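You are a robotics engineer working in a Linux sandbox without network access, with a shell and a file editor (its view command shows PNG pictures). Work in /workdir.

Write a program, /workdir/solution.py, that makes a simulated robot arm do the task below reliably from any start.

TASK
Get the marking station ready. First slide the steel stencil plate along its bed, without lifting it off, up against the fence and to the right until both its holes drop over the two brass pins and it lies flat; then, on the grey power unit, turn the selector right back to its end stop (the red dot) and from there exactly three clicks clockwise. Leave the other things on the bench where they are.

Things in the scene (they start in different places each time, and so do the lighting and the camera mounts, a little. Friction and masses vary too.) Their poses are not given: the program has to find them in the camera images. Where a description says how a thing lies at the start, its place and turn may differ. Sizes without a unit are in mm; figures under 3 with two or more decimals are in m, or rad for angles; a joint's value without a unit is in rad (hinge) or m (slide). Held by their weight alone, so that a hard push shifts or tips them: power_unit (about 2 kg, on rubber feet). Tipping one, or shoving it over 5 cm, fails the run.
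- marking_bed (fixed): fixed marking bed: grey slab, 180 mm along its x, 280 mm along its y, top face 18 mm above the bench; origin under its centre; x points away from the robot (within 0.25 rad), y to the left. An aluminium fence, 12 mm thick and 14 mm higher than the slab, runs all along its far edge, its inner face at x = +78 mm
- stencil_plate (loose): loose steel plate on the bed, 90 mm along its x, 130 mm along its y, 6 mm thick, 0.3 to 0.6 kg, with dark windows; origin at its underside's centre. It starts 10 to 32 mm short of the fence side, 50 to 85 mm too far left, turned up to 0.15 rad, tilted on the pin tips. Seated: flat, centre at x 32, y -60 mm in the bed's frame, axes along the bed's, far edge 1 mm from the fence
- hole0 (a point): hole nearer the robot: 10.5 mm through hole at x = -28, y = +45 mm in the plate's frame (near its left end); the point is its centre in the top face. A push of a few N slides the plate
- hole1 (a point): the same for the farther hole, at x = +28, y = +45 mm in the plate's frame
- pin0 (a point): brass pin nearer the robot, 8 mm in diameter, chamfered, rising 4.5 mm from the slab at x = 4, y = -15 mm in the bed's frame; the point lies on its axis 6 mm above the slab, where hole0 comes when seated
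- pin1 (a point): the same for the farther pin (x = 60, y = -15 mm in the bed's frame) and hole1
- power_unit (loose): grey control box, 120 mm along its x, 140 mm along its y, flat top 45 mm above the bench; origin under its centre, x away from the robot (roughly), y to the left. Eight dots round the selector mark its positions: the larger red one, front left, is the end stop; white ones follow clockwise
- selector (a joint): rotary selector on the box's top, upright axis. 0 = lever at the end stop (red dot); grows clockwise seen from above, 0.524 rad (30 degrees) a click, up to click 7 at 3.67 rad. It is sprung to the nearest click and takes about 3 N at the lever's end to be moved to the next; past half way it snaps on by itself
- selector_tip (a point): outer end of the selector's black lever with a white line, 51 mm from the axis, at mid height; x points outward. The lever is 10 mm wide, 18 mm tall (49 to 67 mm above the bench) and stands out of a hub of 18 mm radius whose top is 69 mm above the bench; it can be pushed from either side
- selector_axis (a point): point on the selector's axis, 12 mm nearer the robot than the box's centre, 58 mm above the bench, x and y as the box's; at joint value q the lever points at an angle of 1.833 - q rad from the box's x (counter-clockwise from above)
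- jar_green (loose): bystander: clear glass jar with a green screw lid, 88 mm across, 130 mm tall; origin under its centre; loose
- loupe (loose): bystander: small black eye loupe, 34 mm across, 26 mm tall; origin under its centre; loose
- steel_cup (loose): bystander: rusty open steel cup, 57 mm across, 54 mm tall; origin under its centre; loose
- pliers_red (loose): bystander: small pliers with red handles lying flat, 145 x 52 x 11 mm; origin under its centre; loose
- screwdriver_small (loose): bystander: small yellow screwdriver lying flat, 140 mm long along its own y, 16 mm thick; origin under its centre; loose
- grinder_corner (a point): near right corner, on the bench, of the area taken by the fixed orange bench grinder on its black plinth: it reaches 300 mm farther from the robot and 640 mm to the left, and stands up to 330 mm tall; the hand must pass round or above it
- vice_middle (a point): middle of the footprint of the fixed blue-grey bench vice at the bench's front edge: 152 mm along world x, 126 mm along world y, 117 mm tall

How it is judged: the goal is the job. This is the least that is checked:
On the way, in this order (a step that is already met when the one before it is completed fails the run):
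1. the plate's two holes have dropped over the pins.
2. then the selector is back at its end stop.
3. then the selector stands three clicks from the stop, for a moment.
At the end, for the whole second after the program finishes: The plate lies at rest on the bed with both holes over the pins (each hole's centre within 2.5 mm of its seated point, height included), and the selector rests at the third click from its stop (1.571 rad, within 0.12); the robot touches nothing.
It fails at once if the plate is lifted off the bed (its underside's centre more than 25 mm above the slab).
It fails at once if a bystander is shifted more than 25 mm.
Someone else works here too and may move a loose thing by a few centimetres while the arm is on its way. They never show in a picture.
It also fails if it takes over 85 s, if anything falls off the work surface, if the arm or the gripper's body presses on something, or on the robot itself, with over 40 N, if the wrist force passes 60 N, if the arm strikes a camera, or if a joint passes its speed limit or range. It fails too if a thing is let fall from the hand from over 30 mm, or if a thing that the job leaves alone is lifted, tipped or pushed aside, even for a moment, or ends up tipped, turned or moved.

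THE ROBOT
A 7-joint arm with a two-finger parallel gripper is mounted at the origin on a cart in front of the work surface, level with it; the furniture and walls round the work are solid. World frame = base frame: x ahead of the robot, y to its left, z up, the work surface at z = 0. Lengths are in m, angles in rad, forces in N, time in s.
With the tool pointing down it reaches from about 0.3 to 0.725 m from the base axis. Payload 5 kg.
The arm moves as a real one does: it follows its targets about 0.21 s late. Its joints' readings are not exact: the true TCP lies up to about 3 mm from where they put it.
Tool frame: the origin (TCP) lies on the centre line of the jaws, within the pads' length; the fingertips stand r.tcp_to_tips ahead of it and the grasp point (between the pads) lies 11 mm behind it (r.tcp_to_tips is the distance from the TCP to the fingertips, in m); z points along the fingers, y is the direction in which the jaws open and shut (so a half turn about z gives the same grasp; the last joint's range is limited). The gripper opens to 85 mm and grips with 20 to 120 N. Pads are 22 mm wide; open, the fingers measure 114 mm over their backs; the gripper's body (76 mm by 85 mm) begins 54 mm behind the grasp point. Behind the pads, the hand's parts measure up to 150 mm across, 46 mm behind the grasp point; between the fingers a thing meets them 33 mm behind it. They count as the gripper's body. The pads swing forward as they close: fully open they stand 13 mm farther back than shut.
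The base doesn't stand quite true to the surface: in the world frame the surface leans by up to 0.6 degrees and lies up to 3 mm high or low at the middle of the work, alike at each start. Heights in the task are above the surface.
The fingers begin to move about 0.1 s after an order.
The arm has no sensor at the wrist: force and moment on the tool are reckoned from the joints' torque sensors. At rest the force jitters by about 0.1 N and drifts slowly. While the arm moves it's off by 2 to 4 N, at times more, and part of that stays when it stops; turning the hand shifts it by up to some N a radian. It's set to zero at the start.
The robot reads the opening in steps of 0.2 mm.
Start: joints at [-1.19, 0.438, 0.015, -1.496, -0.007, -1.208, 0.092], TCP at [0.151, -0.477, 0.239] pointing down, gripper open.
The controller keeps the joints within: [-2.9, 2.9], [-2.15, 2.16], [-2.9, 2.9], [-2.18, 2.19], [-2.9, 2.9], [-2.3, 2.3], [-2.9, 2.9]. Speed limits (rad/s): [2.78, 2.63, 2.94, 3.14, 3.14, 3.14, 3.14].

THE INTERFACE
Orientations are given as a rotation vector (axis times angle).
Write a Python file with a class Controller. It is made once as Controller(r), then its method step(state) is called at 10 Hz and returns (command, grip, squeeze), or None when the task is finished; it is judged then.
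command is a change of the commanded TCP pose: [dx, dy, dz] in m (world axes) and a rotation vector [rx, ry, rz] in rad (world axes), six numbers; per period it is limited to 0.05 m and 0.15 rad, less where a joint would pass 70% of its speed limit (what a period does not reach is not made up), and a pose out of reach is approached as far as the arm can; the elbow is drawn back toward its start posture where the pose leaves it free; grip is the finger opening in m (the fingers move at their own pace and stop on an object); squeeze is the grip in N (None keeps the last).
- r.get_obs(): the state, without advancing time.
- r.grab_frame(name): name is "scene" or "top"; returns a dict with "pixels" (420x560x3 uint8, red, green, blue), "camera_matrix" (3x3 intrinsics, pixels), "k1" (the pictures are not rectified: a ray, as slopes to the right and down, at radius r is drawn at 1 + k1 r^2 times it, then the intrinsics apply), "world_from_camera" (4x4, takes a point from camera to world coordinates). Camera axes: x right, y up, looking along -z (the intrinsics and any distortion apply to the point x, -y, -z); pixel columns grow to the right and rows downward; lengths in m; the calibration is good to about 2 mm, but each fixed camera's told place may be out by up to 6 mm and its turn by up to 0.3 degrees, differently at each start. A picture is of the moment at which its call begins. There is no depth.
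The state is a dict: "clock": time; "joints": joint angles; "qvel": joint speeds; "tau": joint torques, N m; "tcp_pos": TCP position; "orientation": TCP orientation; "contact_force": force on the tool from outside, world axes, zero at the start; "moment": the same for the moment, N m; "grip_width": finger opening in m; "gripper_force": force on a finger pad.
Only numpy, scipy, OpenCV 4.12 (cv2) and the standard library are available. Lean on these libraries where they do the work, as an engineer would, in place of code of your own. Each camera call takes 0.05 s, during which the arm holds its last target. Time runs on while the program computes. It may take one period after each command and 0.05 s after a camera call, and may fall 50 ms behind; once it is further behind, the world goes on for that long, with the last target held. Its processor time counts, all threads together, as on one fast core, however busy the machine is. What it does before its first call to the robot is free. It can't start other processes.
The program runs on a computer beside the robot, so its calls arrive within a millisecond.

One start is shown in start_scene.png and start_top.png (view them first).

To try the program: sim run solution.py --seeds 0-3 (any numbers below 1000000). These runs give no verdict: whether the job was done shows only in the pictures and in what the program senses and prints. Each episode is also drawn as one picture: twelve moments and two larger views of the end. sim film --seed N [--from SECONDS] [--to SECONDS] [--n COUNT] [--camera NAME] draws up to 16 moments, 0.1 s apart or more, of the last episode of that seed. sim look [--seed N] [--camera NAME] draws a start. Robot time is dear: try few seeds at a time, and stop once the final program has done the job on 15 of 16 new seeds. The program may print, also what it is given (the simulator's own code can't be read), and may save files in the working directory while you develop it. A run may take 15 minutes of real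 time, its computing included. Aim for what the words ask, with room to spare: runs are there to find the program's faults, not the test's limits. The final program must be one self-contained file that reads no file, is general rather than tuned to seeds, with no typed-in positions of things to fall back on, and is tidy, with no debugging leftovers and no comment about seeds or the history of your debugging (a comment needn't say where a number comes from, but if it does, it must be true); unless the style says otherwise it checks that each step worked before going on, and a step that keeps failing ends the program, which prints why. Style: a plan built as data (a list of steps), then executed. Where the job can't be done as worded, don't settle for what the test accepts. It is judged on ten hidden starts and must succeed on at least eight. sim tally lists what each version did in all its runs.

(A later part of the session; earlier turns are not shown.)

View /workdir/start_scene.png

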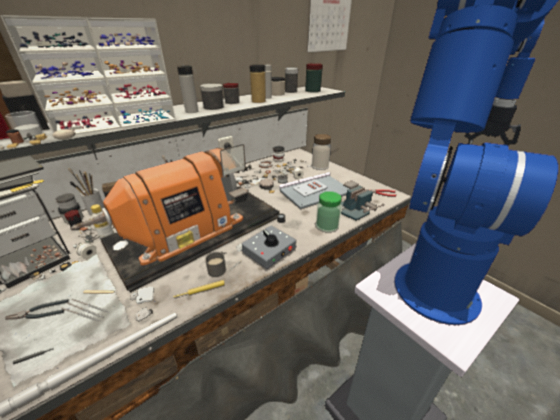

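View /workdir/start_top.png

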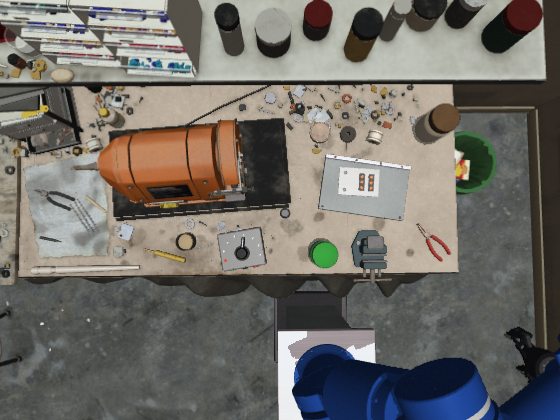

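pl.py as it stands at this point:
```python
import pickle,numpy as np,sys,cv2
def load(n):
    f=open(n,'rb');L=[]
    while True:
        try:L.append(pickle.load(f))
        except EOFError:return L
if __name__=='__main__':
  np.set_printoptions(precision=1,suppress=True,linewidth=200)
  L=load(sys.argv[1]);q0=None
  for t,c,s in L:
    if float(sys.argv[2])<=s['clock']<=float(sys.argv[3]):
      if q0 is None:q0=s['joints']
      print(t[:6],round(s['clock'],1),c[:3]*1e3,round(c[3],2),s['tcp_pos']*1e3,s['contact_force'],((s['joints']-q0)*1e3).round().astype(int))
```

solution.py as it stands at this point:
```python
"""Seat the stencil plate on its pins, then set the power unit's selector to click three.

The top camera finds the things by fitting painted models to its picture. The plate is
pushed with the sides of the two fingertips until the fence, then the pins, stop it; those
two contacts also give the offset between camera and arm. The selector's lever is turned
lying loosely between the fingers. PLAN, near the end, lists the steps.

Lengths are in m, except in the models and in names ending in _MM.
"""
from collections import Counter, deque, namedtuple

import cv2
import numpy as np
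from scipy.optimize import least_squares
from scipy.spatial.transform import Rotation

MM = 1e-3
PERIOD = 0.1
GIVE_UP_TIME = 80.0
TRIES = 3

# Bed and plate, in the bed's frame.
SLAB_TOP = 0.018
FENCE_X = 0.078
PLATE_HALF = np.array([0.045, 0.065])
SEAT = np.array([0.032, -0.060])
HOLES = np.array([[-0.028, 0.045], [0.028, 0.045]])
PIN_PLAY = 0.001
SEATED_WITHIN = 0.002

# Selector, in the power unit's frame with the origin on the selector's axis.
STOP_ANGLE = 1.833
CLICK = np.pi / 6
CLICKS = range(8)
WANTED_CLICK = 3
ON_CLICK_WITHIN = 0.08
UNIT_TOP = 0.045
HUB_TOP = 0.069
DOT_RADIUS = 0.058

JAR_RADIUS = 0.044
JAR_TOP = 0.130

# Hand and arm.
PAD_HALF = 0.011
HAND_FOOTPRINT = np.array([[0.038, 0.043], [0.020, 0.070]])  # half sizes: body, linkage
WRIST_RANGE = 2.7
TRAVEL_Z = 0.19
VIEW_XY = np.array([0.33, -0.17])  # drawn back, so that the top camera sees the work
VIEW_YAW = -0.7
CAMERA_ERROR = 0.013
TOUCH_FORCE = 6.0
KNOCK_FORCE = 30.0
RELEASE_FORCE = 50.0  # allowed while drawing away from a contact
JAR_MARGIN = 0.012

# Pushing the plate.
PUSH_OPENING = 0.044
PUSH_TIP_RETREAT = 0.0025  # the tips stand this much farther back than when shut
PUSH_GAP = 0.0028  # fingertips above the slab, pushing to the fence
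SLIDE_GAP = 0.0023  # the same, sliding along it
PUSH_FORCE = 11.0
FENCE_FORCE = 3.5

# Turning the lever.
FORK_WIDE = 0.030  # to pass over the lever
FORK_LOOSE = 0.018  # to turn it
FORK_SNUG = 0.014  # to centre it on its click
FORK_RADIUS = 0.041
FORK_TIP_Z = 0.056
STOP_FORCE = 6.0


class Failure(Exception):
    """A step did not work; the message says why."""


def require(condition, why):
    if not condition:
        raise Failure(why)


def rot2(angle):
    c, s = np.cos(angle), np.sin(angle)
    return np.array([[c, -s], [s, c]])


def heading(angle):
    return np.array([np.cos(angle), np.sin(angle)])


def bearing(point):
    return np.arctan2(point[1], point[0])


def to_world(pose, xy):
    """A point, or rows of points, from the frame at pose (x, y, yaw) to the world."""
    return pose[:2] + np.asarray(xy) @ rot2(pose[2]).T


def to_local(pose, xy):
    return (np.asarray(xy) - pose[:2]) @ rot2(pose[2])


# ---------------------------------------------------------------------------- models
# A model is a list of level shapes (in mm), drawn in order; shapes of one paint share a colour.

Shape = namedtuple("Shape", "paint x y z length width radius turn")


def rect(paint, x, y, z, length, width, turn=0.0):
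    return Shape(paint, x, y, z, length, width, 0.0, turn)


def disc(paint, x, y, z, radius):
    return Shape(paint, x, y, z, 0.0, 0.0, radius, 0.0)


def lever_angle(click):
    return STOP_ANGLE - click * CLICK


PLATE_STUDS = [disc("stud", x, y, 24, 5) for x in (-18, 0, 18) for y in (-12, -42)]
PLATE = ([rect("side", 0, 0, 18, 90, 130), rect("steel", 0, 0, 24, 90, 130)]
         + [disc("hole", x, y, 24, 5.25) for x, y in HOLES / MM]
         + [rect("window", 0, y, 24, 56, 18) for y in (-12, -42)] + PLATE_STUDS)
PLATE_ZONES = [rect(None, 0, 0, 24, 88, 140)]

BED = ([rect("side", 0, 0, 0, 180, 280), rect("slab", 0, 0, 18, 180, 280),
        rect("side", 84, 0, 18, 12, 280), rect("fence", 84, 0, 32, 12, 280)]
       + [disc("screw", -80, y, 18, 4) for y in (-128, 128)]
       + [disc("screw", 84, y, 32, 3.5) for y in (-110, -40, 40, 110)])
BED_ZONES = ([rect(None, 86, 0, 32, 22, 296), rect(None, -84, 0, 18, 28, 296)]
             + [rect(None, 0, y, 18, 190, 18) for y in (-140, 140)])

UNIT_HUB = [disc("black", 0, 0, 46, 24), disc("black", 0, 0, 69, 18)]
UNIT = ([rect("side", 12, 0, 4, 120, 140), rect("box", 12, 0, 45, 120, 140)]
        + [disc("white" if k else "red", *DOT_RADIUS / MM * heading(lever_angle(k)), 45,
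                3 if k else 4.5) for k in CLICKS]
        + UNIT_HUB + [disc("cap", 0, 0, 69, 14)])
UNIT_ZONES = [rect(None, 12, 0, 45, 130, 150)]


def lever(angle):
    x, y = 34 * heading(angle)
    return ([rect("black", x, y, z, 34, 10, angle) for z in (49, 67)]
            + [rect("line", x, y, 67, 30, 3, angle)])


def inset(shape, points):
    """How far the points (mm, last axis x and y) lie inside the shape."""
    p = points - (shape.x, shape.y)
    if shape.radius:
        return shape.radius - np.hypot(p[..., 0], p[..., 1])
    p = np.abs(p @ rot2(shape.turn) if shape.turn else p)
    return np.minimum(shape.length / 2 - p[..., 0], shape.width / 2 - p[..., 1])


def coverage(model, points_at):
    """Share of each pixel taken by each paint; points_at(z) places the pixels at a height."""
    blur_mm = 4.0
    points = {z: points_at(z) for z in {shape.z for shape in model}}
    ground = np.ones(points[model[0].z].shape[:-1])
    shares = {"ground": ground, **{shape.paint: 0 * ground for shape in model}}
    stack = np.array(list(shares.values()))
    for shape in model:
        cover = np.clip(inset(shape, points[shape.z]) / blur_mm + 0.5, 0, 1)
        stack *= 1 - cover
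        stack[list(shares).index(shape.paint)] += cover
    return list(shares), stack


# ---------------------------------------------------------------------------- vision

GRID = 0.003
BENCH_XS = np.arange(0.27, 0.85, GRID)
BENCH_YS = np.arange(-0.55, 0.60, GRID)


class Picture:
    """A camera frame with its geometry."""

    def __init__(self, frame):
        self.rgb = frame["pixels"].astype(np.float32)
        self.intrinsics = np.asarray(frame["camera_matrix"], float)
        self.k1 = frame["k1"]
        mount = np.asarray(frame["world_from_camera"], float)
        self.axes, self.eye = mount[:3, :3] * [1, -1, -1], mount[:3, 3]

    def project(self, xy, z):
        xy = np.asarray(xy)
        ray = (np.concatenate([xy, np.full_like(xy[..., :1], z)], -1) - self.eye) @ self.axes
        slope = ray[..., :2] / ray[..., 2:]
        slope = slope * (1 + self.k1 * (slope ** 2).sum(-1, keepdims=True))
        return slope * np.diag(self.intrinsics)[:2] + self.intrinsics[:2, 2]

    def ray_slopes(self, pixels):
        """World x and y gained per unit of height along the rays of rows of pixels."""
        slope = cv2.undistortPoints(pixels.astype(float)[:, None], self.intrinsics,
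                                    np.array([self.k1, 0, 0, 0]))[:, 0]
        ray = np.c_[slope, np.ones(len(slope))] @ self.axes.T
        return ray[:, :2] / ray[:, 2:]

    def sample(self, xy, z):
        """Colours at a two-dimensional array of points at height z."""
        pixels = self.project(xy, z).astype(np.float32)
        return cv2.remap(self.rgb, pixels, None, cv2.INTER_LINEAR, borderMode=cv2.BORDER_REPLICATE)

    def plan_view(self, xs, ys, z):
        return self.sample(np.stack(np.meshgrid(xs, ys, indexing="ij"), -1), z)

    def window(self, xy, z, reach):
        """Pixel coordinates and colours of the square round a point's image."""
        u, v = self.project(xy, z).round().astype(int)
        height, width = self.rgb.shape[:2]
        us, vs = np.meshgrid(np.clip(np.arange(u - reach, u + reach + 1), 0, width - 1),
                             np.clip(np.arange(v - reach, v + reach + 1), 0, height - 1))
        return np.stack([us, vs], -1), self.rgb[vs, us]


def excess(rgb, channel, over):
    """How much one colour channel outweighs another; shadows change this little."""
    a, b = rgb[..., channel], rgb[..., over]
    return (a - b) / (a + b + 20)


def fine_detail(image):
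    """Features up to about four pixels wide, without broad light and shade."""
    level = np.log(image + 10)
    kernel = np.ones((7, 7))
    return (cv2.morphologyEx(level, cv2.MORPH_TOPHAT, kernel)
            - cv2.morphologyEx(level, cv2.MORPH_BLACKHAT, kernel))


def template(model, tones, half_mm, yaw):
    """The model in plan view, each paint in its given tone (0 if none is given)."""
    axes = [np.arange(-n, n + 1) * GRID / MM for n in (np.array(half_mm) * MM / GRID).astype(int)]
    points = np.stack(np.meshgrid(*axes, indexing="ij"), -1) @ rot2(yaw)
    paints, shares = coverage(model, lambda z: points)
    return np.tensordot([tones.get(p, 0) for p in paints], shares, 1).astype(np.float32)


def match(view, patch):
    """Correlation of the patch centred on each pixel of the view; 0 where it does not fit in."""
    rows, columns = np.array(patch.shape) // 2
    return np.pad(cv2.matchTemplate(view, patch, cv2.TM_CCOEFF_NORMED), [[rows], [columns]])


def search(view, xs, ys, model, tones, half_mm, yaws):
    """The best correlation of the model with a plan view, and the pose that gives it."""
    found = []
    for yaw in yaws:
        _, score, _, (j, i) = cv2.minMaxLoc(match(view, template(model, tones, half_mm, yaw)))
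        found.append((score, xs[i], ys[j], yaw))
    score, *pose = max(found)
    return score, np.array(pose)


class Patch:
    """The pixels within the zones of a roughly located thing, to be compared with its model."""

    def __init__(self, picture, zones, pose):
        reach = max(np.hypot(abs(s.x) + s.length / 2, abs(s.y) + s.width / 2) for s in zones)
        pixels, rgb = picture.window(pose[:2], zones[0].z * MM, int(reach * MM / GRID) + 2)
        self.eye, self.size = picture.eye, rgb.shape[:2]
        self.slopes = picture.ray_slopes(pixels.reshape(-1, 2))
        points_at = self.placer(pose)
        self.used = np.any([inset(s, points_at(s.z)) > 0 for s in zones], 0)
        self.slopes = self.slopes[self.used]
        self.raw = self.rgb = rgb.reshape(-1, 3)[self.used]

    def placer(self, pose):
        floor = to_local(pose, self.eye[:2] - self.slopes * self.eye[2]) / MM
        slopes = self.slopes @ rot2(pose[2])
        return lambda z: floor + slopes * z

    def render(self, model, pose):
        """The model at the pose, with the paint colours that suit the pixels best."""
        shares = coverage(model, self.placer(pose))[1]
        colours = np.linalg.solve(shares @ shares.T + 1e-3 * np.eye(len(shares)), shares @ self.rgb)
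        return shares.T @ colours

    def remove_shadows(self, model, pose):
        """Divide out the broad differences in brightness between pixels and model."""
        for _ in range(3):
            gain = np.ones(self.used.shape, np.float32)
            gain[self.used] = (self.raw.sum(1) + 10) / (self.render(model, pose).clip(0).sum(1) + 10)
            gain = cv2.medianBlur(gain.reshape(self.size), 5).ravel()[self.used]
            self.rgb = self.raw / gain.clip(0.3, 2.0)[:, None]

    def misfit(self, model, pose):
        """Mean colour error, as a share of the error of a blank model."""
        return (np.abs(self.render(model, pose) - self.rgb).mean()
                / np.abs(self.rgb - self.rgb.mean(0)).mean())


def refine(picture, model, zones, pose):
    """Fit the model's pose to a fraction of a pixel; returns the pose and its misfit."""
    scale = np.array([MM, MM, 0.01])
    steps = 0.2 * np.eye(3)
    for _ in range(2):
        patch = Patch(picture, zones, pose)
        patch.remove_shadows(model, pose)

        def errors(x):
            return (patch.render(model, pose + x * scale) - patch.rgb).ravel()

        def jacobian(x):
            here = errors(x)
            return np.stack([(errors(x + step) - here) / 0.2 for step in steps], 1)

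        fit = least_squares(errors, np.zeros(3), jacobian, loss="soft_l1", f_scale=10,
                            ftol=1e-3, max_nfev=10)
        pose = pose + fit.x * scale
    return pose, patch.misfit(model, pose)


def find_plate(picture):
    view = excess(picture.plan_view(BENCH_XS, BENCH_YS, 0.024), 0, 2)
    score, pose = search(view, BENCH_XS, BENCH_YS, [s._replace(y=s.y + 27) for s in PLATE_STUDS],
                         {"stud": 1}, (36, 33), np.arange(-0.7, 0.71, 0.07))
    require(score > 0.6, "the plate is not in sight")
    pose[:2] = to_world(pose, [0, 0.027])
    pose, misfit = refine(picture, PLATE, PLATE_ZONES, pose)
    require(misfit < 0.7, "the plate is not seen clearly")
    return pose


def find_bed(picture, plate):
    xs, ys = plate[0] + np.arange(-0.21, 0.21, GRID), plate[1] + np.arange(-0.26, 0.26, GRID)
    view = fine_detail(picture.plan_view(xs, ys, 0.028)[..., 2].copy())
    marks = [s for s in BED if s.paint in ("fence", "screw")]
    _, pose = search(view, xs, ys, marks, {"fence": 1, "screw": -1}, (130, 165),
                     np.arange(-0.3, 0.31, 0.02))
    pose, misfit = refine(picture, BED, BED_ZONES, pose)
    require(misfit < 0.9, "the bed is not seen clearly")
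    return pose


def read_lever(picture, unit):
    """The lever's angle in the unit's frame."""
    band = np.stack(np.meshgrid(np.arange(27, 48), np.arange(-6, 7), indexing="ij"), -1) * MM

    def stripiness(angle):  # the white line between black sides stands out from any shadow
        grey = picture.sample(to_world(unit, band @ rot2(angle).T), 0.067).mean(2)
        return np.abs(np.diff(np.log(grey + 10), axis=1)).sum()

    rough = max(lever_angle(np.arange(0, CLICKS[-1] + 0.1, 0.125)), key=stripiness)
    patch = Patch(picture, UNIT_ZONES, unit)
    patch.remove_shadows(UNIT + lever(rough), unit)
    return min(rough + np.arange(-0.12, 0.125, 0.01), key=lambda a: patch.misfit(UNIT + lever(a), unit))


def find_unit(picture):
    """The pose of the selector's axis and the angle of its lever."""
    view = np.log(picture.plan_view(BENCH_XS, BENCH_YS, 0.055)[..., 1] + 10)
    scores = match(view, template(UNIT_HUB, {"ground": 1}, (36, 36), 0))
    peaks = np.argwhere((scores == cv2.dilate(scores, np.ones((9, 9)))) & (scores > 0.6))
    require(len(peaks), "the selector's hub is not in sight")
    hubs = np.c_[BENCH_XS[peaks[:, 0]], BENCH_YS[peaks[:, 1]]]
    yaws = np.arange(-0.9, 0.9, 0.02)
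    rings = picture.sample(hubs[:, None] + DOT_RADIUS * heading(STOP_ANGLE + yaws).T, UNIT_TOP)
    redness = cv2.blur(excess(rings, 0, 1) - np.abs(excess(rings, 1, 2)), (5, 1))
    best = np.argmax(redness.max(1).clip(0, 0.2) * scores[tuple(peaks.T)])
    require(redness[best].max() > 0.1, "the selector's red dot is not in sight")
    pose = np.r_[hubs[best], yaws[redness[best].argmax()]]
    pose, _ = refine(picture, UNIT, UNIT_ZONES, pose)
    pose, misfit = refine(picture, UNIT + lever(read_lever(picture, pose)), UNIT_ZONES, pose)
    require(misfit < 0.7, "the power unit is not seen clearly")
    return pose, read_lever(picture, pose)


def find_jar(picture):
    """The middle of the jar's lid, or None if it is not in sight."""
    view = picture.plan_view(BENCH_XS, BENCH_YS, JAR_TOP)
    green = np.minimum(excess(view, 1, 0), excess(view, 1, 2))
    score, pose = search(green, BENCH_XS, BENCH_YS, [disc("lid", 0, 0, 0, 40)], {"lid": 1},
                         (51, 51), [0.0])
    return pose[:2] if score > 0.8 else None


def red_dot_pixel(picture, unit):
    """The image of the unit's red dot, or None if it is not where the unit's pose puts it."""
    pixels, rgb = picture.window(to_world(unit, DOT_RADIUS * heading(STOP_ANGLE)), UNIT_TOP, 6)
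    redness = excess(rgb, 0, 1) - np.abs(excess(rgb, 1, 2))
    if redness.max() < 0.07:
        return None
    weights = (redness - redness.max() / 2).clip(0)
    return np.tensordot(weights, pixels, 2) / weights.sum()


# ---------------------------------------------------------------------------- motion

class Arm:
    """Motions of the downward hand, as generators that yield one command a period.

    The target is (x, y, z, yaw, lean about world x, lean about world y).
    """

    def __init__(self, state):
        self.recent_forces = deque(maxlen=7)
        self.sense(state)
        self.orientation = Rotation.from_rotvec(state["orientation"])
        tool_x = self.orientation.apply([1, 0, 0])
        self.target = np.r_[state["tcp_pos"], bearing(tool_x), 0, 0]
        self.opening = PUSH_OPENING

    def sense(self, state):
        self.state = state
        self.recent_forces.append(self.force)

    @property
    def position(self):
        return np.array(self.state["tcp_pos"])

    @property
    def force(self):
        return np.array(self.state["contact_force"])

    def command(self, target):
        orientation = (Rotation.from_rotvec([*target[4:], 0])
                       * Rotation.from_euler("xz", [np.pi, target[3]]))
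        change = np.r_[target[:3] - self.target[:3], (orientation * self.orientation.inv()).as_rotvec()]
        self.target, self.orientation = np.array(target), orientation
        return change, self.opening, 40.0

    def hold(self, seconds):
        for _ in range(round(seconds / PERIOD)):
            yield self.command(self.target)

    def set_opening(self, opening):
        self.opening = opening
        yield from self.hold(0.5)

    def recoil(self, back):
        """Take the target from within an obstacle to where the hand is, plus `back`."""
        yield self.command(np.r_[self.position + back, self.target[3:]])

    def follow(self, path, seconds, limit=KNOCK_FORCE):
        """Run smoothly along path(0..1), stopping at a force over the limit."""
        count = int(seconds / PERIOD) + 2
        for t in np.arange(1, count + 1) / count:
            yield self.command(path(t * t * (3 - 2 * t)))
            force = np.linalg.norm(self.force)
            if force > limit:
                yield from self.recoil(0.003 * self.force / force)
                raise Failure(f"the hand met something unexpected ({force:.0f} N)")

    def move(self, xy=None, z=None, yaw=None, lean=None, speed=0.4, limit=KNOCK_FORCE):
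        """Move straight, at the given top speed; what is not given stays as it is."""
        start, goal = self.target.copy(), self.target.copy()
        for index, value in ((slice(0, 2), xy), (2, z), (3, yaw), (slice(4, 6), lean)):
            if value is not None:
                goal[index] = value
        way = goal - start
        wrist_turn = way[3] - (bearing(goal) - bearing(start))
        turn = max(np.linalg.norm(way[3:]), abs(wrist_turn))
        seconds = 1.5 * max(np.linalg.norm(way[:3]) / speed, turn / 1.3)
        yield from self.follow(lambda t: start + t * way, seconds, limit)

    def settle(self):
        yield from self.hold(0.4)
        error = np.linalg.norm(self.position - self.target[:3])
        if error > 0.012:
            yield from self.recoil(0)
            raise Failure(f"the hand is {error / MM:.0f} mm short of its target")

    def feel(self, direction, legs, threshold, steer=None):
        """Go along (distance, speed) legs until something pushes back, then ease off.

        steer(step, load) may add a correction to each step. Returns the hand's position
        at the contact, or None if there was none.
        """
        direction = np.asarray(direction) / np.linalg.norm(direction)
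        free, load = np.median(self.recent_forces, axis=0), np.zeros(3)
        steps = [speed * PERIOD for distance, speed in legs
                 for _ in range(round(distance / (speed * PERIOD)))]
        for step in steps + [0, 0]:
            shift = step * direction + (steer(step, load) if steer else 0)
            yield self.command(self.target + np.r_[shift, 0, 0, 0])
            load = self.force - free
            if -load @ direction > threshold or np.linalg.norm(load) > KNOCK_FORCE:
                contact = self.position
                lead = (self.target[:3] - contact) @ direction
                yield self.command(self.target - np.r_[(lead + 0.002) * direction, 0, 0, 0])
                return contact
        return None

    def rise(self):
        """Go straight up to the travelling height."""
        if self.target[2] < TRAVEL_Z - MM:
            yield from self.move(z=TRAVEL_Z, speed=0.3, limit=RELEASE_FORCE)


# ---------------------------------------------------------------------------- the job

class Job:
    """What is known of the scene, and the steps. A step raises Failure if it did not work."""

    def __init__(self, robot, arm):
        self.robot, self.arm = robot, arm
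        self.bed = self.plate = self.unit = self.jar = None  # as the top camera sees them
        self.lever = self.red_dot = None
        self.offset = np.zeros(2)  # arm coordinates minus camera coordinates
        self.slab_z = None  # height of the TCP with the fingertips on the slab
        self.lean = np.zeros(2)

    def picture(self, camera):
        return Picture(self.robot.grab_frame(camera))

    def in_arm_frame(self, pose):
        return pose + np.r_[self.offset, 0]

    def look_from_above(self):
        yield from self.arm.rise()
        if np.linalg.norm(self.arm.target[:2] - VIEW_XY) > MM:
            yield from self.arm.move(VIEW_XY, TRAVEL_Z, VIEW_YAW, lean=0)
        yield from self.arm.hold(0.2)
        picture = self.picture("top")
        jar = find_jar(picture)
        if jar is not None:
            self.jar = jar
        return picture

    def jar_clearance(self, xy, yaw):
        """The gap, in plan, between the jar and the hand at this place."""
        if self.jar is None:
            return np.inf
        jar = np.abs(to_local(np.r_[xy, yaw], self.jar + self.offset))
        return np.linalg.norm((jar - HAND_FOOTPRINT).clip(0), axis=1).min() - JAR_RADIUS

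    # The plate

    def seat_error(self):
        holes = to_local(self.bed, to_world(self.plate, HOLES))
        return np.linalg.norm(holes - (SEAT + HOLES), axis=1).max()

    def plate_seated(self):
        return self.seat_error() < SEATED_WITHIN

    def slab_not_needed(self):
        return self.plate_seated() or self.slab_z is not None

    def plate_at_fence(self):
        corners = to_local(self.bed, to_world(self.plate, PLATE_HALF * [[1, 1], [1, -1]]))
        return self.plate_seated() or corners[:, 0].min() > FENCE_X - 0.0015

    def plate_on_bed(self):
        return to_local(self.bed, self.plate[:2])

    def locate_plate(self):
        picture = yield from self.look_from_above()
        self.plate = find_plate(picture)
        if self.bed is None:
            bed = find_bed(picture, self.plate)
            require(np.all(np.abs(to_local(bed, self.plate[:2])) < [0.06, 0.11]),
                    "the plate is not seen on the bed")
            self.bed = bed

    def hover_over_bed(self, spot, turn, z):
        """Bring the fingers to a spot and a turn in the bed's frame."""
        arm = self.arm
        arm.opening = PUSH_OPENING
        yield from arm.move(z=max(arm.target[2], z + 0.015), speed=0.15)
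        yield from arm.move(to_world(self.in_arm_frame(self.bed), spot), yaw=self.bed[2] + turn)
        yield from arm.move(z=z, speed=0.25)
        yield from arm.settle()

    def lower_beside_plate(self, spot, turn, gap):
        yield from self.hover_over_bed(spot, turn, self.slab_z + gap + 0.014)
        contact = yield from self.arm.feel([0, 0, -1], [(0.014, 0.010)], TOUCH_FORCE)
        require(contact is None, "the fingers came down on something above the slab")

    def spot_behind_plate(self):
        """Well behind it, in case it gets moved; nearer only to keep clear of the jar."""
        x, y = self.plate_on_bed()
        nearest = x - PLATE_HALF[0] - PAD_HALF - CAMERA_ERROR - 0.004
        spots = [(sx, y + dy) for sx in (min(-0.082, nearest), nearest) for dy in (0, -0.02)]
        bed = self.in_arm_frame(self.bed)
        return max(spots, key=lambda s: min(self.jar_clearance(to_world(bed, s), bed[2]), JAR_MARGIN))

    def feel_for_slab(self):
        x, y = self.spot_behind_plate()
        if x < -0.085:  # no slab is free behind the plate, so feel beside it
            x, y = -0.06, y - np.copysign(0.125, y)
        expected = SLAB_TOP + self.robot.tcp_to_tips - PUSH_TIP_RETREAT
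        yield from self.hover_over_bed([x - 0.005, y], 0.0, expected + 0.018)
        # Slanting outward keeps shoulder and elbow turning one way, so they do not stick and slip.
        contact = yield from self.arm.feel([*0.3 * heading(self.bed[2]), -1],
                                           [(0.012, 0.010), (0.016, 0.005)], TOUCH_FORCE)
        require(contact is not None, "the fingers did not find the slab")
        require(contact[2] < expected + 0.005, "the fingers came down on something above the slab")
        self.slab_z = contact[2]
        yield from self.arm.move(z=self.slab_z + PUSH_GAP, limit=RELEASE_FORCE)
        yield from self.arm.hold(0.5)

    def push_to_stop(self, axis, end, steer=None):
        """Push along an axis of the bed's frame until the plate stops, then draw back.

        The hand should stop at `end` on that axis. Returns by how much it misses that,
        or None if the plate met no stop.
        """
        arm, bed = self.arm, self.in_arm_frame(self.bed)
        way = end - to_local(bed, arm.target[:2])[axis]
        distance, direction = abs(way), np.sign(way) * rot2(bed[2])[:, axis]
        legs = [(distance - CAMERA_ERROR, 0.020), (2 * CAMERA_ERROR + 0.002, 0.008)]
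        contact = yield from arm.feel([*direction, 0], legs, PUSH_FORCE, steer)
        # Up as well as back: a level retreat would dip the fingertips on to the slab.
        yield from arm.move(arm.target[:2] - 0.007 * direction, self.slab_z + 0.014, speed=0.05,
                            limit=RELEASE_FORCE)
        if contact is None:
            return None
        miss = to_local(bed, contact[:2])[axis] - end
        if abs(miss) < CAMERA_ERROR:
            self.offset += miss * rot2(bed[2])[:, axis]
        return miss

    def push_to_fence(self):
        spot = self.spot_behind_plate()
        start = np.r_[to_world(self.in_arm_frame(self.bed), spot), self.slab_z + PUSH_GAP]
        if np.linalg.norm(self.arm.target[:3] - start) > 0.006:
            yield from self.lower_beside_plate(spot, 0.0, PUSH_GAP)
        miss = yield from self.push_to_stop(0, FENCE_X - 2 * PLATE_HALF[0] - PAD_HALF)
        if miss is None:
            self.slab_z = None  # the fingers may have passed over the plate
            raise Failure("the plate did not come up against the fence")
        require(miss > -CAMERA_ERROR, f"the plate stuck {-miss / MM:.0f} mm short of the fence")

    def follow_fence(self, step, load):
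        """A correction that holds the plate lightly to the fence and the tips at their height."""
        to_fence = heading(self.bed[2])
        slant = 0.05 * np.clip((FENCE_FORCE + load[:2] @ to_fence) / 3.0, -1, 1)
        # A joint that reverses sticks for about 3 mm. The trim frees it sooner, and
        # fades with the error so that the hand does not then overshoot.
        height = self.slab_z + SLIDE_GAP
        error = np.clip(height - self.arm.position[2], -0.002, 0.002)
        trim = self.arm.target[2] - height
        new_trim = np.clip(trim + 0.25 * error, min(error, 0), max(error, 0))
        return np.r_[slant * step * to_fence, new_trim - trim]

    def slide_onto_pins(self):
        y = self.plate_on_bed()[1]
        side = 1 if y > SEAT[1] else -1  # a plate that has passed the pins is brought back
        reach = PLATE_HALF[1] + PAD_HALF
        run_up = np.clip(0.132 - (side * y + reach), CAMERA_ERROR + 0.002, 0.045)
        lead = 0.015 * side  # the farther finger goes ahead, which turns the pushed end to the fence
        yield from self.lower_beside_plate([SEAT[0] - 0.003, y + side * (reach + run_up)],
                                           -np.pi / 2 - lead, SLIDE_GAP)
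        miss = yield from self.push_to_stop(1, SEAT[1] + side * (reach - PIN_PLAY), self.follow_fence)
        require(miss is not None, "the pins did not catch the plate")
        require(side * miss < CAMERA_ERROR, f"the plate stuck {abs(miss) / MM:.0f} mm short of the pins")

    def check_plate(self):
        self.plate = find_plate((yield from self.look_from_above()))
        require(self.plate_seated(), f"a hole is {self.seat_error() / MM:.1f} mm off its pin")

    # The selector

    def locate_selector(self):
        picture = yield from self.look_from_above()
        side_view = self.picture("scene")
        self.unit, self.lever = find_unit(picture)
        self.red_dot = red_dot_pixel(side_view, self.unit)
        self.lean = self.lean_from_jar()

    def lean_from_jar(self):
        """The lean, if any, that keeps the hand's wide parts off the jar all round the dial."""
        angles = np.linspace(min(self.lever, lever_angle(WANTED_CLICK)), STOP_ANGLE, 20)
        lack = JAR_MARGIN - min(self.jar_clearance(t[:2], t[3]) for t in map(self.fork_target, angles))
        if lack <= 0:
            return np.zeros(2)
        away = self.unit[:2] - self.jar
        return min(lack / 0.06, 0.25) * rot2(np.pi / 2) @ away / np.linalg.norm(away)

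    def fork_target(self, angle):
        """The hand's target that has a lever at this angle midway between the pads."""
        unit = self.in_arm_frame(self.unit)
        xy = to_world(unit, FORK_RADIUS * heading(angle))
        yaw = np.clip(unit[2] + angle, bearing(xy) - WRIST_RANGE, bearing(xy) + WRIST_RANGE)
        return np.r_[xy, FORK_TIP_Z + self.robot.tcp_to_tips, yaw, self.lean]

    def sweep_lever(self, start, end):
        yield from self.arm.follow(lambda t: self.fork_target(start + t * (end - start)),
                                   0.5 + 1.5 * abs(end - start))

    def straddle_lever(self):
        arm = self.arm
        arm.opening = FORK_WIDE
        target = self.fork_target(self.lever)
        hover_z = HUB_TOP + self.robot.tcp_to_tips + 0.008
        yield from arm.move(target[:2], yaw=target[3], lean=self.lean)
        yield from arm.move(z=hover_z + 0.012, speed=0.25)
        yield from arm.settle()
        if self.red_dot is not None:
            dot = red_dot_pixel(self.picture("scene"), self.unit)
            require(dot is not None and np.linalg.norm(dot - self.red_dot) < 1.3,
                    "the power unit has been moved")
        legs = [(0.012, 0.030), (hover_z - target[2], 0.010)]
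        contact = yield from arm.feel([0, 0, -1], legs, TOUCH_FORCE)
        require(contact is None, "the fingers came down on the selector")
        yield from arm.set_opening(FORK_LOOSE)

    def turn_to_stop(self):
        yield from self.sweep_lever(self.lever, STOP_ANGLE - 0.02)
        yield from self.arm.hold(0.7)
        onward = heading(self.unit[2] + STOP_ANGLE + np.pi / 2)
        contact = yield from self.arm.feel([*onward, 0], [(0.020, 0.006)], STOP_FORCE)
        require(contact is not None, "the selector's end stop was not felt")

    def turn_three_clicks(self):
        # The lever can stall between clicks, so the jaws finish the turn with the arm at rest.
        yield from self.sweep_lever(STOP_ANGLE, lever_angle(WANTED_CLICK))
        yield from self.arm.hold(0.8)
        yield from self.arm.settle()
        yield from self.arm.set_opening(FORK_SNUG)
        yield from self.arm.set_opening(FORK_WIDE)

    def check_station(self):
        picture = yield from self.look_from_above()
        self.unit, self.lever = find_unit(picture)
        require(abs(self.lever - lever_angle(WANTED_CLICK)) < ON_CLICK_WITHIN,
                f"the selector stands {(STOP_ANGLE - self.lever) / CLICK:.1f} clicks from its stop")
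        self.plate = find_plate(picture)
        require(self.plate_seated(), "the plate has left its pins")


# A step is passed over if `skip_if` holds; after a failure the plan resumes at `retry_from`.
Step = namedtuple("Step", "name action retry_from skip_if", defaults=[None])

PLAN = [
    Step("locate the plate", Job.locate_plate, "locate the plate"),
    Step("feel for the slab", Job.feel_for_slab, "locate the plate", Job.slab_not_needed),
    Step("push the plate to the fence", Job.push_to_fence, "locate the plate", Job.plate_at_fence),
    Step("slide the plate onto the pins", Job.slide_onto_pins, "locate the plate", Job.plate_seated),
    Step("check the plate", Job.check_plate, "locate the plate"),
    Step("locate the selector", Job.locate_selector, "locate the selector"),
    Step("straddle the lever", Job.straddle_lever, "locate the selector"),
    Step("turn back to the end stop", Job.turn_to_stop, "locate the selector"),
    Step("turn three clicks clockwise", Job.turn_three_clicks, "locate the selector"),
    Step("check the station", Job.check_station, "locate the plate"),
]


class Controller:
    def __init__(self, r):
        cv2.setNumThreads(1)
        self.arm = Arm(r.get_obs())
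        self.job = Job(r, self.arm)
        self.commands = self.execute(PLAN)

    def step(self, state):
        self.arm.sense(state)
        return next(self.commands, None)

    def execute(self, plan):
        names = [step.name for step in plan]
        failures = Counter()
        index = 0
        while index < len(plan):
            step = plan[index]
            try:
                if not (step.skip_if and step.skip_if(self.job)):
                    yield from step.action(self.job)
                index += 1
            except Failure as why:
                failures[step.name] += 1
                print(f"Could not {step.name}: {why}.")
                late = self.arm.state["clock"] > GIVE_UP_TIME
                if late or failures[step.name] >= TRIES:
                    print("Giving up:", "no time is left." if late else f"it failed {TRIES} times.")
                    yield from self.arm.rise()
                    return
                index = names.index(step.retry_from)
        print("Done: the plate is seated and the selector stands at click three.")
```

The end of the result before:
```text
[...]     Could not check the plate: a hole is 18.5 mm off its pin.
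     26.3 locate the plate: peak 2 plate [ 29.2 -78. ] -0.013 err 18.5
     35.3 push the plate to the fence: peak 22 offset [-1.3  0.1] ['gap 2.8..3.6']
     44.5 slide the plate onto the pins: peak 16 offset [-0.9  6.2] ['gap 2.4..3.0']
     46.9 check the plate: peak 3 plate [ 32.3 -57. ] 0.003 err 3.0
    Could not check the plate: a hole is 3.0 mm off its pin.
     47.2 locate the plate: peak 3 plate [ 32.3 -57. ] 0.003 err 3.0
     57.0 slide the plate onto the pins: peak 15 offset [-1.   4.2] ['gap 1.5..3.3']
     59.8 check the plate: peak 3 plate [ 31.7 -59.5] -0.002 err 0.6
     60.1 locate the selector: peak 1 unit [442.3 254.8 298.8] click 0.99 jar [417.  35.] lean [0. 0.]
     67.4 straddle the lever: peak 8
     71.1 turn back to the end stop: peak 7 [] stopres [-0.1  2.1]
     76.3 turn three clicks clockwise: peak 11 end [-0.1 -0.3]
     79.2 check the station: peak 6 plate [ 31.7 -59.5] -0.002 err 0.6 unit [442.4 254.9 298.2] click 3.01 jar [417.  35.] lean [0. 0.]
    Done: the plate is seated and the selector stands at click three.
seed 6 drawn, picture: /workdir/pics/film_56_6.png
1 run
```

```bash
cd /workdir; python3 pl.py log/b592_143.pkl 51.8 59.8|cut -c1-76|awk 'NR%2'; echo; python3 pl.py log/b592_143.pkl 74 81.7|cut -c1-76
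```

```text
turn b 51.8 [419.5 300.6  64. ] 1.97 [420.  300.5  66.7] [ 5.2  2.7 -0.8] [0
turn b 52.0 [418.9 300.3  64. ] 1.97 [420.4 300.9  67.2] [4.8 4.2 0.1] [ 13 
turn b 52.2 [417.8 299.8  64. ] 1.97 [418.9 299.9  64.8] [ 5.1  4.5 -0.5] [ 
turn b 52.4 [416.7 299.3  64. ] 1.97 [417.9 299.5  64.6] [ 5.9  4.2 -0.8] [ 
turn b 52.6 [415.6 298.9  64. ] 1.97 [416.8 299.   64.6] [ 5.2  3.3 -0.7] [ 
turn b 52.8 [414.5 298.4  64. ] 1.97 [415.4 298.3  64.5] [4.3 3.  0.6] [ 59 
turn b 53.0 [413.4 297.9  64. ] 1.97 [414.5 297.8  64.5] [ 3.4  2.  -0.5] [ 
turn b 53.2 [412.3 297.4  64. ] 1.97 [413.6 297.5  64.5] [ 4.8  2.6 -0.7] [ 
turn b 53.4 [411.2 296.9  64. ] 1.97 [412.5 297.3  64.6] [6.3 3.4 0.8] [  86
turn b 53.6 [410.1 296.4  64. ] 1.97 [411.6 296.9  64.7] [5.9 4.  1. ] [  94
turn b 53.8 [409.  295.9  64. ] 1.97 [410.7 296.6  64.8] [ 4.9  4.7 -0.2] [ 
turn b 54.0 [407.9 295.5  64. ] 1.97 [409.9 296.4  64.9] [ 4.9  4.1 -0.7] [ 
turn b 54.2 [406.8 295.   64. ] 1.97 [409.2 296.4  65.1] [ 4.5  4.9 -0.6] [ 
turn b 54.4 [405.7 294.5  64. ] 1.97 [407.8 295.5  65. ] [ 5.2  4.2 -1.1] [ 
turn b 54.6 [404.7 294.   64. ] 1.97 [406.4 294.7  64.7] [7.2 5.1 0.8] [ 127
turn b 54.8 [403.6 293.5  64. ] 1.97 [405.6 294.4  64.7] [10.4  8.2  3. ] [ 
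turn t 55.0 [418.9 300.3  64. ] 1.98 [405.3 293.9  64.3] [9.8 9.6 5.5] [ 135
turn t 55.2 [420.4 300.9  64. ] 1.94 [414.2 298.9  63.6] [-4.9  5.9  1.2] [ 
turn t 55.4 [423.2 301.9  64. ] 1.87 [417.9 301.4  62.4] [2.4 1.2 1.9] [ 129
turn t 55.6 [427.2 302.9  64. ] 1.77 [423.8 301.5  63.3] [ 3.3  3.9 -0.7] [ 
turn t 55.8 [432.1 303.6  64. ] 1.65 [428.4 301.7  63.5] [5.3 3.7 1.3] [ 142
turn t 56.0 [437.8 303.7  64. ] 1.51 [432.4 301.6  63.4] [0.5 0.4 0.8] [ 151
turn t 56.2 [444.  302.8  64. ] 1.36 [437.6 301.   63.3] [-0.4 -1.5  1.9] [ 
turn t 56.4 [450.1 301.   64. ] 1.2 [444.5 301.1  63.3] [ 5.5  1.9 -1. ] [ 1
turn t 56.6 [455.9 298.2  64. ] 1.05 [451.1 299.6  63.4] [ 6.9  1.1 -1.2] [ 
turn t 56.8 [460.9 294.7  64. ] 0.9 [455.6 296.5  63.1] [-2.7  2.8  4.7] [ 1
turn t 57.0 [465.1 290.9  64. ] 0.76 [461.  293.3  63.1] [3.4 2.1 0.8] [ 176
turn t 57.2 [468.4 287.   64. ] 0.63 [465.9 289.5  63.2] [4.5 0.4 0.3] [ 176
turn t 57.4 [470.6 283.6  64. ] 0.53 [468.8 285.9  63.4] [ 6.   1.5 -1. ] [ 
turn t 57.6 [472. 281.  64.] 0.46 [470.  283.2  63.5] [5.  1.  0.3] [ 176  1
turn t 57.8 [472.7 279.5  64. ] 0.42 [470.4 282.3  63.7] [6.1 1.3 2. ] [ 175
turn t 58.0 [472.8 279.3  64. ] 0.42 [472.2 279.1  63.6] [0.2 3.5 0.7] [ 169
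turn t 58.2 [472.8 279.3  64. ] 0.42 [473.4 276.1  62.6] [4.3 0.9 1. ] [ 161
turn t 58.4 [472.8 279.3  64. ] 0.42 [472.6 278.2  63.6] [5.  0.2 0. ] [ 153
turn t 58.6 [472.8 279.3  64. ] 0.42 [473.  278.7  64.7] [5.2 0.9 0.4] [ 147
turn t 58.8 [472.8 279.3  64. ] 0.42 [472.8 278.8  64.4] [5.3 2.1 1.8] [ 141
turn t 59.0 [472.8 279.3  64. ] 0.42 [472.9 278.9  64.5] [4.7 1.7 2. ] [ 135
turn t 59.2 [472.8 279.3  64. ] 0.42 [472.9 279.   64.5] [4.9 2.1 2. ] [ 130
turn t 59.4 [472.8 279.3  64. ] 0.42 [472.9 279.   64.5] [5.  1.9 2.1] [ 125
turn t 59.6 [472.8 279.3  64. ] 0.42 [472.9 279.   64.5] [5. 2. 2.] [ 121  1

turn b 74.1 [414.7 298.2  64. ] 1.99 [414.7 297.9  66.4] [ 2.1  2.2 -3.5] [0
turn b 74.2 [414.7 298.2  64. ] 1.99 [415.  298.1  67. ] [-0.6  1.9 -4.7] [ 
turn b 74.3 [414.2 298.   64. ] 1.99 [415.1 298.2  66.7] [-1.   2.7  2.9] [ 
turn b 74.4 [413.6 297.7  64. ] 1.99 [415.1 298.3  66.5] [-0.4  2.6  5.1] [ 
turn b 74.5 [413.1 297.5  64. ] 1.99 [414.7 298.   66.4] [2.3 3.  2.3] [ 22 
turn b 74.6 [412.6 297.2  64. ] 1.99 [414.1 297.5  65.9] [4.4 3.4 0.5] [ 27 
turn b 74.7 [412. 297.  64.] 1.99 [413.6 297.3  65.2] [6.4 4.5 0.4] [ 33  10
turn b 74.8 [411.5 296.7  64. ] 1.99 [412.9 297.   64.8] [5.8 3.  0.2] [ 38 
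turn b 74.9 [410.9 296.4  64. ] 1.99 [412.2 296.7  64.6] [ 5.9  3.5 -0.1] [ 
turn b 75.0 [410.4 296.2  64. ] 1.99 [411.6 296.4  64.6] [ 5.7  3.7 -0.1] [ 
turn b 75.1 [409.9 295.9  64. ] 1.99 [411.1 296.1  64.6] [5.4 3.8 0.4] [ 52 
turn b 75.2 [409.3 295.7  64. ] 1.99 [410.5 295.8  64.6] [ 4.9  2.8 -0.1] [ 
turn b 75.3 [408.8 295.4  64. ] 1.99 [410.  295.6  64.6] [5.3 3.1 0.6] [ 60 
turn b 75.4 [408.2 295.2  64. ] 1.99 [409.4 295.3  64.5] [5.3 2.8 0.5] [ 65 
turn b 75.5 [407.7 294.9  64. ] 1.99 [408.8 295.1  64.5] [5.2 3.8 0.5] [ 69 
turn b 75.6 [407.1 294.6  64. ] 1.99 [408.3 294.8  64.6] [6.  3.7 0.4] [ 72 
turn b 75.7 [406.6 294.4  64. ] 1.99 [407.8 294.6  64.6] [5.7 2.8 0. ] [  76
turn b 75.8 [406.1 294.1  64. ] 1.99 [407.4 294.4  64.6] [ 5.2  2.9 -0.5] [ 
turn b 75.9 [405.5 293.9  64. ] 1.99 [406.9 294.3  64.7] [ 4.9  3.8 -0.4] [ 
turn b 76.0 [405.  293.6  64. ] 1.99 [406.5 294.1  64.7] [5.6 3.7 0.4] [  87
turn b 76.1 [404.4 293.4  64. ] 1.99 [406.3 294.   64.8] [ 6.9  3.3 -1.5] [ 
turn b 76.2 [403.9 293.1  64. ] 1.99 [406.  293.9  64.9] [ 8.3  3.5 -3. ] [ 
turn b 76.3 [403.3 292.8  64. ] 1.99 [405.8 293.9  65. ] [ 9.3  4.1 -3.5] [ 
turn b 76.4 [402.8 292.6  64. ] 1.99 [405.4 293.8  65.1] [ 8.3  4.2 -3.2] [ 
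turn b 76.5 [402.3 292.3  64. ] 1.99 [404.9 293.6  65.3] [ 9.9  4.8 -4.3] [ 
turn b 76.6 [401.7 292.1  64. ] 1.99 [404.8 293.7  65.4] [ 9.9  3.7 -3.7] [ 
turn b 76.7 [401.2 291.8  64. ] 1.99 [404.7 293.7  65.5] [11.1  4.4 -4. ] [ 
turn b 76.8 [406.6 294.4  64. ] 1.99 [404.3 293.6  65.7] [ 9.9  5.5 -4.4] [ 
turn t 76.9 [414.2 298.   64. ] 2.01 [404.3 293.5  64.8] [8.  7.  4.5] [ 112
turn t 77.0 [414.7 298.2  64. ] 1.99 [407.1 295.8  64.2] [ 3.4  5.  -1.1] [ 
turn t 77.1 [415.6 298.6  64. ] 1.97 [410.9 298.9  64. ] [ 4.7  4.2 -0.4] [ 
turn t 77.2 [416.9 299.1  64. ] 1.94 [412.2 300.   63.4] [1.8 0.6 2.4] [ 112
turn t 77.3 [418.4 299.7  64. ] 1.9 [413.9 299.6  63.5] [-1.4  6.6 -1.4] [ 1
turn t 77.4 [420.2 300.3  64. ] 1.85 [416.8 297.9  63.9] [-1.   6.1 -2.4] [ 
turn t 77.5 [422.4 300.8  64. ] 1.8 [419.2 297.2  64. ] [-0.9  4.3 -3.7] [ 1
turn t 77.6 [424.7 301.3  64. ] 1.74 [421.3 297.6  64. ] [ 2.   2.1 -3.2] [ 
turn t 77.7 [427.3 301.6  64. ] 1.67 [423.8 298.2  64.1] [ 2.8  1.9 -2.8] [ 
turn t 77.8 [430.1 301.8  64. ] 1.61 [426.5 298.7  64.3] [ 4.4  2.1 -2. ] [ 
turn t 77.9 [433.  301.8  64. ] 1.53 [429.3 299.   64.4] [4.8 2.1 0.4] [ 140
turn t 78.0 [436.1 301.6  64. ] 1.46 [432.3 299.2  64.5] [5.2 1.8 0.1] [ 146
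turn t 78.1 [439.2 301.1  64. ] 1.38 [435.2 299.2  64.5] [ 4.8  3.3 -0.1] [ 
turn t 78.2 [442.3 300.4  64. ] 1.31 [437.7 298.8  64.4] [3.7 4.4 1.1] [ 156
turn t 78.3 [445.3 299.4  64. ] 1.23 [440.1 298.2  64.1] [0.7 2.1 2.3] [ 160
turn t 78.4 [448.3 298.2  64. ] 1.15 [443.4 297.4  64.1] [1.8 0.1 0.2] [ 163
turn t 78.5 [451.2 296.8  64. ] 1.07 [446.6 296.3  64.2] [2.5 1.2 0.3] [ 166
turn t 78.6 [453.9 295.2  64. ] 1.0 [449.8 295.3  64.2] [ 5.6  1.3 -0.7] [ 1
turn t 78.7 [456.3 293.5  64. ] 0.92 [453.1 294.1  64.3] [5.1 2.  0.3] [ 170
turn t 78.8 [458.6 291.6  64. ] 0.85 [455.8 292.5  64.4] [ 4.9  2.2 -0.3] [ 
turn t 78.9 [460.6 289.7  64. ] 0.78 [457.5 290.9  64.2] [0.  3.4 3.5] [ 172
turn t 79.0 [462.4 287.8  64. ] 0.72 [459.4 289.2  64. ] [1.2 1.3 2.3] [ 172
turn t 79.1 [464.  285.9  64. ] 0.66 [461.6 287.3  64.1] [ 1.3  0.9 -0.5] [ 
turn t 79.2 [465.2 284.2  64. ] 0.61 [463.5 285.6  64.1] [3.4 1.4 0. ] [ 172
turn t 79.3 [466.3 282.6  64. ] 0.56 [465.  284.3  64.2] [ 4.7  2.3 -0.1] [ 
turn t 79.4 [467.1 281.2  64. ] 0.52 [466.2 283.4  64.3] [ 2.9  1.  -0.6] [ 
turn t 79.5 [467.8 280.   64. ] 0.49 [466.7 282.5  64.3] [ 5.3  1.6 -0.3] [ 
turn t 79.6 [468.2 279.1  64. ] 0.46 [467.1 281.9  64.3] [4.3 0.8 0.2] [ 171
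turn t 79.7 [468.5 278.6  64. ] 0.45 [467.7 280.8  64.3] [ 5.2 -0.8 -0.3] [ 
turn t 79.8 [468.6 278.4  64. ] 0.44 [468.8 279.   64.3] [4.6 0.1 0.9] [ 165
turn t 79.9 [468.6 278.4  64. ] 0.44 [470.1 276.9  64.4] [ 5.1 -0.4 -0.9] [ 
turn t 80.0 [468.6 278.4  64. ] 0.44 [471.2 275.7  64. ] [5.5 0.5 0.5] [ 157
turn t 80.1 [468.6 278.4  64. ] 0.44 [469.6 276.9  62.4] [4.5 2.2 0.3] [ 153
turn t 80.2 [468.6 278.4  64. ] 0.44 [467.6 277.4  62.1] [ 4.4  1.2 -1.2] [ 
turn t 80.3 [468.6 278.4  64. ] 0.44 [467.5 277.3  63.5] [ 4.2 -0.1  0.2] [ 
turn t 80.4 [468.6 278.4  64. ] 0.44 [467.6 277.   64.6] [4.  0.8 0.9] [ 141
turn t 80.5 [468.6 278.4  64. ] 0.44 [467.7 277.3  64.7] [ 3.6 -0.4  0.6] [ 
turn t 80.6 [468.6 278.4  64. ] 0.44 [468.  277.6  64.5] [ 3.1 -0.9  0.9] [ 
turn t 80.7 [468.6 278.4  64. ] 0.44 [468.2 277.8  64.4] [ 3.4 -0.8  0.6] [ 
turn t 80.8 [468.6 278.4  64. ] 0.44 [468.4 277.8  64.4] [ 3.9 -1.3  0.4] [ 
turn t 80.9 [468.6 278.4  64. ] 0.44 [468.5 277.9  64.5] [ 3.3 -0.9 -0. ] [ 
turn t 81.0 [468.6 278.4  64. ] 0.44 [468.6 278.   64.5] [ 2.6 -0.4  0.2] [ 
turn t 81.1 [468.6 278.4  64. ] 0.44 [468.6 278.   64.5] [ 2.7 -0.4  0.3] [ 
turn t 81.2 [468.6 278.4  64. ] 0.44 [468.6 278.   64.5] [ 3.  -0.4  0.1] [ 
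turn t 81.3 [468.6 278.4  64. ] 0.44 [468.6 278.   64.5] [ 2.9 -0.5  0. ] [ 
turn t 81.4 [468.6 278.4  64. ] 0.44 [468.6 278.   64.5] [ 2.9 -0.5  0.1] [ 
turn t 81.5 [468.6 278.4  64. ] 0.44 [468.6 278.   64.5] [ 3.  -0.5  0.1] [ 
turn t 81.6 [468.6 278.4  64. ] 0.44 [468.7 278.   64.5] [ 3.  -0.4  0.2] [ 
turn t 81.7 [468.6 278.4  64. ] 0.44 [468.7 278.   64.5] [ 3.1 -0.4  0.4] [
```

```bash
cd /workdir; python3 - <<'E'
s=open('solution.py').read()
def rep(a,b):
    global s
    assert s.count(a)==1,a
    s=s.replace(a,b)
def between(a,b,new):
    global s
    i=s.index(a);j=s.index(b,i);s=s[:i]+new+s[j:]
rep("FORK_TIP_Z = 0.056","FORK_TIP_Z = 0.052")
rep("SEATED_WITHIN = 0.002","PLATE_THICKNESS = 0.006\nSEATED_WITHIN = 0.0023\nFLAT_WITHIN = 0.0015")
rep("""        return np.r_[xy, FORK_TIP_Z + self.robot.tcp_to_tips, yaw, self.lean]
""","""        dip = PAD_HALF * np.linalg.norm(self.lean)
        return np.r_[xy, self.tcp_height(FORK_TIP_Z + dip), yaw, self.lean]
""")
rep("""    def fork_target(self""","""    def tcp_height(self, above_bench):
        \"\"\"The TCP's z with the nearly shut fingertips at this height, going by the slab.\"\"\"
        return self.slab_z + PUSH_TIP_RETREAT + above_bench - SLAB_TOP

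    def fork_target(self""")
rep("hover_z = HUB_TOP + self.robot.tcp_to_tips + 0.008","hover_z = self.tcp_height(HUB_TOP + 0.007)")
rep("min(lack / 0.06, 0.25)","min(lack / 0.06, 0.2)")
rep("""        side_view = self.picture("scene")
        self.unit, self.lever = find_unit(picture)
        self.red_dot = red_dot_pixel(side_view, self.unit)
""","""        side_view = self.picture("scene")
        self.unit, self.lever = find_unit(picture)
        self.red_dot = red_dot_pixel(side_view, self.unit)
        self.lean = np.zeros(2)
""")
rep("        self.lean = np.zeros(2)\n        self.lean = self.lean_from_jar()","        self.lean = self.lean_from_jar()")
rep("""        require(contact is not None, "the selector's end stop was not felt")
""","""        require(contact is not None, "the selector's end stop was not felt")
        yield from self.arm.move(self.fork_target(STOP_ANGLE)[:2], speed=0.04)
""")
rep("        return self.seat_error() < SEATED_WITHIN\n","        return self.flat and self.seat_error() < SEATED_WITHIN\n")
rep("        self.lean = np.zeros(2)\n","        self.flat = False  # whether the plate was felt to lie flat\n        self.lean = np.zeros(2)\n")
rep("""    def slab_not_needed(self):
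        return self.plate_seated() or self.slab_z is not None""","""    def slab_known(self):
        return self.slab_z is not None""")
rep("Job.slab_not_needed","Job.slab_known")
between("        # Slanting outward keeps","        self.slab_z = contact[2]",'''        height = yield from self.touch_down([(0.012, 0.010), (0.016, 0.005)])
        require(height < expected + 0.005, "the fingers came down on something above the slab")
''')
rep("self.slab_z = contact[2]","self.slab_z = height")
rep("    def spot_behind_plate",'''    def touch_down(self, legs):
        """Lower the fingers until they touch; returns the TCP's height there."""
        # Slanting outward keeps shoulder and elbow turning one way, so they do not stick and slip.
        contact = yield from self.arm.feel([*0.3 * heading(self.bed[2]), -1], legs, TOUCH_FORCE)
        require(contact is not None, "the fingers found nothing beneath them")
        return contact[2]

    def spot_behind_plate''')
rep("    def check_plate(self):",'''    def feel_plate_flat(self):
        """From above, a plate that hangs on the pins' chamfers looks seated; touch tells."""
        top = self.slab_z + PLATE_THICKNESS
        yield from self.hover_over_bed(SEAT + [-0.005, 0.050], -np.pi / 2, top + 0.011, rise=0.0)
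        height = yield from self.touch_down([(0.004, 0.010), (0.011, 0.005)])
        self.flat = abs(height - top) < FLAT_WITHIN
        require(self.flat, f"its top is {(height - top) / MM:.1f} mm higher than when it lies flat")

    def check_plate(self):''')
rep("def hover_over_bed(self, spot, turn, z):","def hover_over_bed(self, spot, turn, z, rise=0.015):")
rep('''in the bed's frame."""
        arm = self.arm
        arm.opening = PUSH_OPENING
        yield from arm.move(z=max(arm.target[2], z + 0.015), speed=0.15)''','''in the bed's frame, crossing over `rise` higher."""
        arm = self.arm
        arm.opening = PUSH_OPENING
        yield from arm.move(z=max(arm.target[2], z + rise), speed=0.15)''')
rep("""        way = goal - start
""","""        way = goal - start
        if not way.any():
            return
""")
rep("""    Step("check the plate",""","""    Step("feel the plate lie flat", Job.feel_plate_flat, "locate the plate", Job.plate_seated),
    Step("check the plate",""")
open('solution.py','w').write(s)
E
sed -i 's/^        y=self.plate_on_bed.*/        pass/; s/if N\[.u.\]==1:/if 0:/' inj1.py
cat solution.py tail.py inj1.py > dev1.py;cat solution.py tail.py inj2.py > dev2.py; (sim run dev1.py --seeds 4-4 >o1; sim run dev2.py --seeds 6-6 > o2); cat o1 o2
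```

```text
seed 4: ran (58.88 s, 0.63 s of it while the program computed)
  peaks (forces smoothed over 0.04 s; joint_speed as a share of its limit): {'wrist_N': 22.01, 'joint_speed': 0.46}
  printed:
    log/b592_143.pkl start bed [ 591.8 -143.   139.7] plate [14.3 23.3] unit [427.4 264.4 154.8] -1.3085926535897932 jar [417.  35.]
      2.0 locate the plate: peak 4 plate [14.3 23.3] -0.055 err 86.1
      8.7 feel for the slab: peak 19 offset [0. 0.] [22.0]
     14.6 push the plate to the fence: peak 13 offset [7.6 1.1] ['gap 2.8..4.6']
     27.5 slide the plate onto the pins: peak 25 offset [ 7.8 -1. ] ['gap 2.0..4.1']
     30.8 feel the plate lie flat: peak 18 offset [ 7.8 -1. ] [27.8]
     33.3 check the plate: peak 18 plate [ 32.3 -58.2] -0.000 err 1.8
    lean [-200.    0.]
     33.5 locate the selector: peak 4 unit [427.4 264.4 154.6] click 6.00 jar [427.4 139.4] lean [-200.    0.]
     40.0 straddle the lever: peak 4
     49.3 turn back to the end stop: peak 20 [] stopres [0.3 8.4]
     54.5 turn three clicks clockwise: peak 7 end [-0.1 -0.3]
     57.4 check the station: peak 7 plate [ 32.3 -58.2] -0.000 err 1.8 unit [429.  261.6 156.3] click 3.02 jar [417.  35.] lean [-200.    0.]
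    Done: the plate is seated and the selector stands at click three.
seed 4 drawn, picture: /workdir/pics/film_57_4.png
1 run
seed 6: stopped at 85.00 s: out of time (85.0 s, 0.46 s of it while the program computed)
  peaks (forces smoothed over 0.04 s; joint_speed as a share of its limit): {'wrist_N': 26.25, 'joint_speed': 0.37}
  printed:
    log/b615_93.pkl start bed [614.8 -93.2 -58.6] plate [22.6 13.8] unit [442.3 254.8 298.8] 1.3139513774519136 jar [417.  35.]
      2.0 locate the plate: peak 4 plate [22.6 13.8] -0.053 err 75.5
      8.7 feel for the slab: peak 26 offset [0. 0.] [21.6]
     23.1 slide the plate onto the pins: peak 17 offset [0. 0.] ['gap 1.7..3.7']
     25.2 feel the plate lie flat: peak 9 offset [0. 0.] [31.9]
    Could not feel the plate lie flat: its top is 4.3 mm higher than when it lies flat.
     27.9 locate the plate: peak 9 plate [ 29.2 -78.5] -0.013 err 19.0
     36.8 push the plate to the fence: peak 22 offset [-1.2  0.1] ['gap 2.8..3.6']
     45.9 slide the plate onto the pins: peak 15 offset [-0.9  6.2] ['gap 2.4..3.0']
     49.6 feel the plate lie flat: peak 11 offset [-0.9  6.2] [27.5]
     52.4 check the plate: peak 10 plate [ 32.8 -57.2] -0.000 err 2.9
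    Could not check the plate: a hole is 2.9 mm off its pin.
     52.6 locate the plate: peak 3 plate [ 32.8 -57.2] -0.000 err 2.9
     62.3 slide the plate onto the pins: peak 15 offset [-1.   4.3] ['gap 1.4..3.1']
     65.6 feel the plate lie flat: peak 13 offset [-1.   4.3] [27.5]
     68.4 check the plate: peak 12 plate [ 32.4 -59.6] -0.003 err 0.7
     68.7 locate the selector: peak 3 unit [442.3 254.8 298.8] click 0.99 jar [417.  35.] lean [0. 0.]
     76.3 straddle the lever: peak 7
     80.3 turn back to the end stop: peak 9 [] stopres [-0.1  2. ]
     84.9 turn three clicks clockwise: peak 10 end [-0.3 -0.3]
seed 6 drawn, picture: /workdir/pics/film_58_6.png
1 run
```

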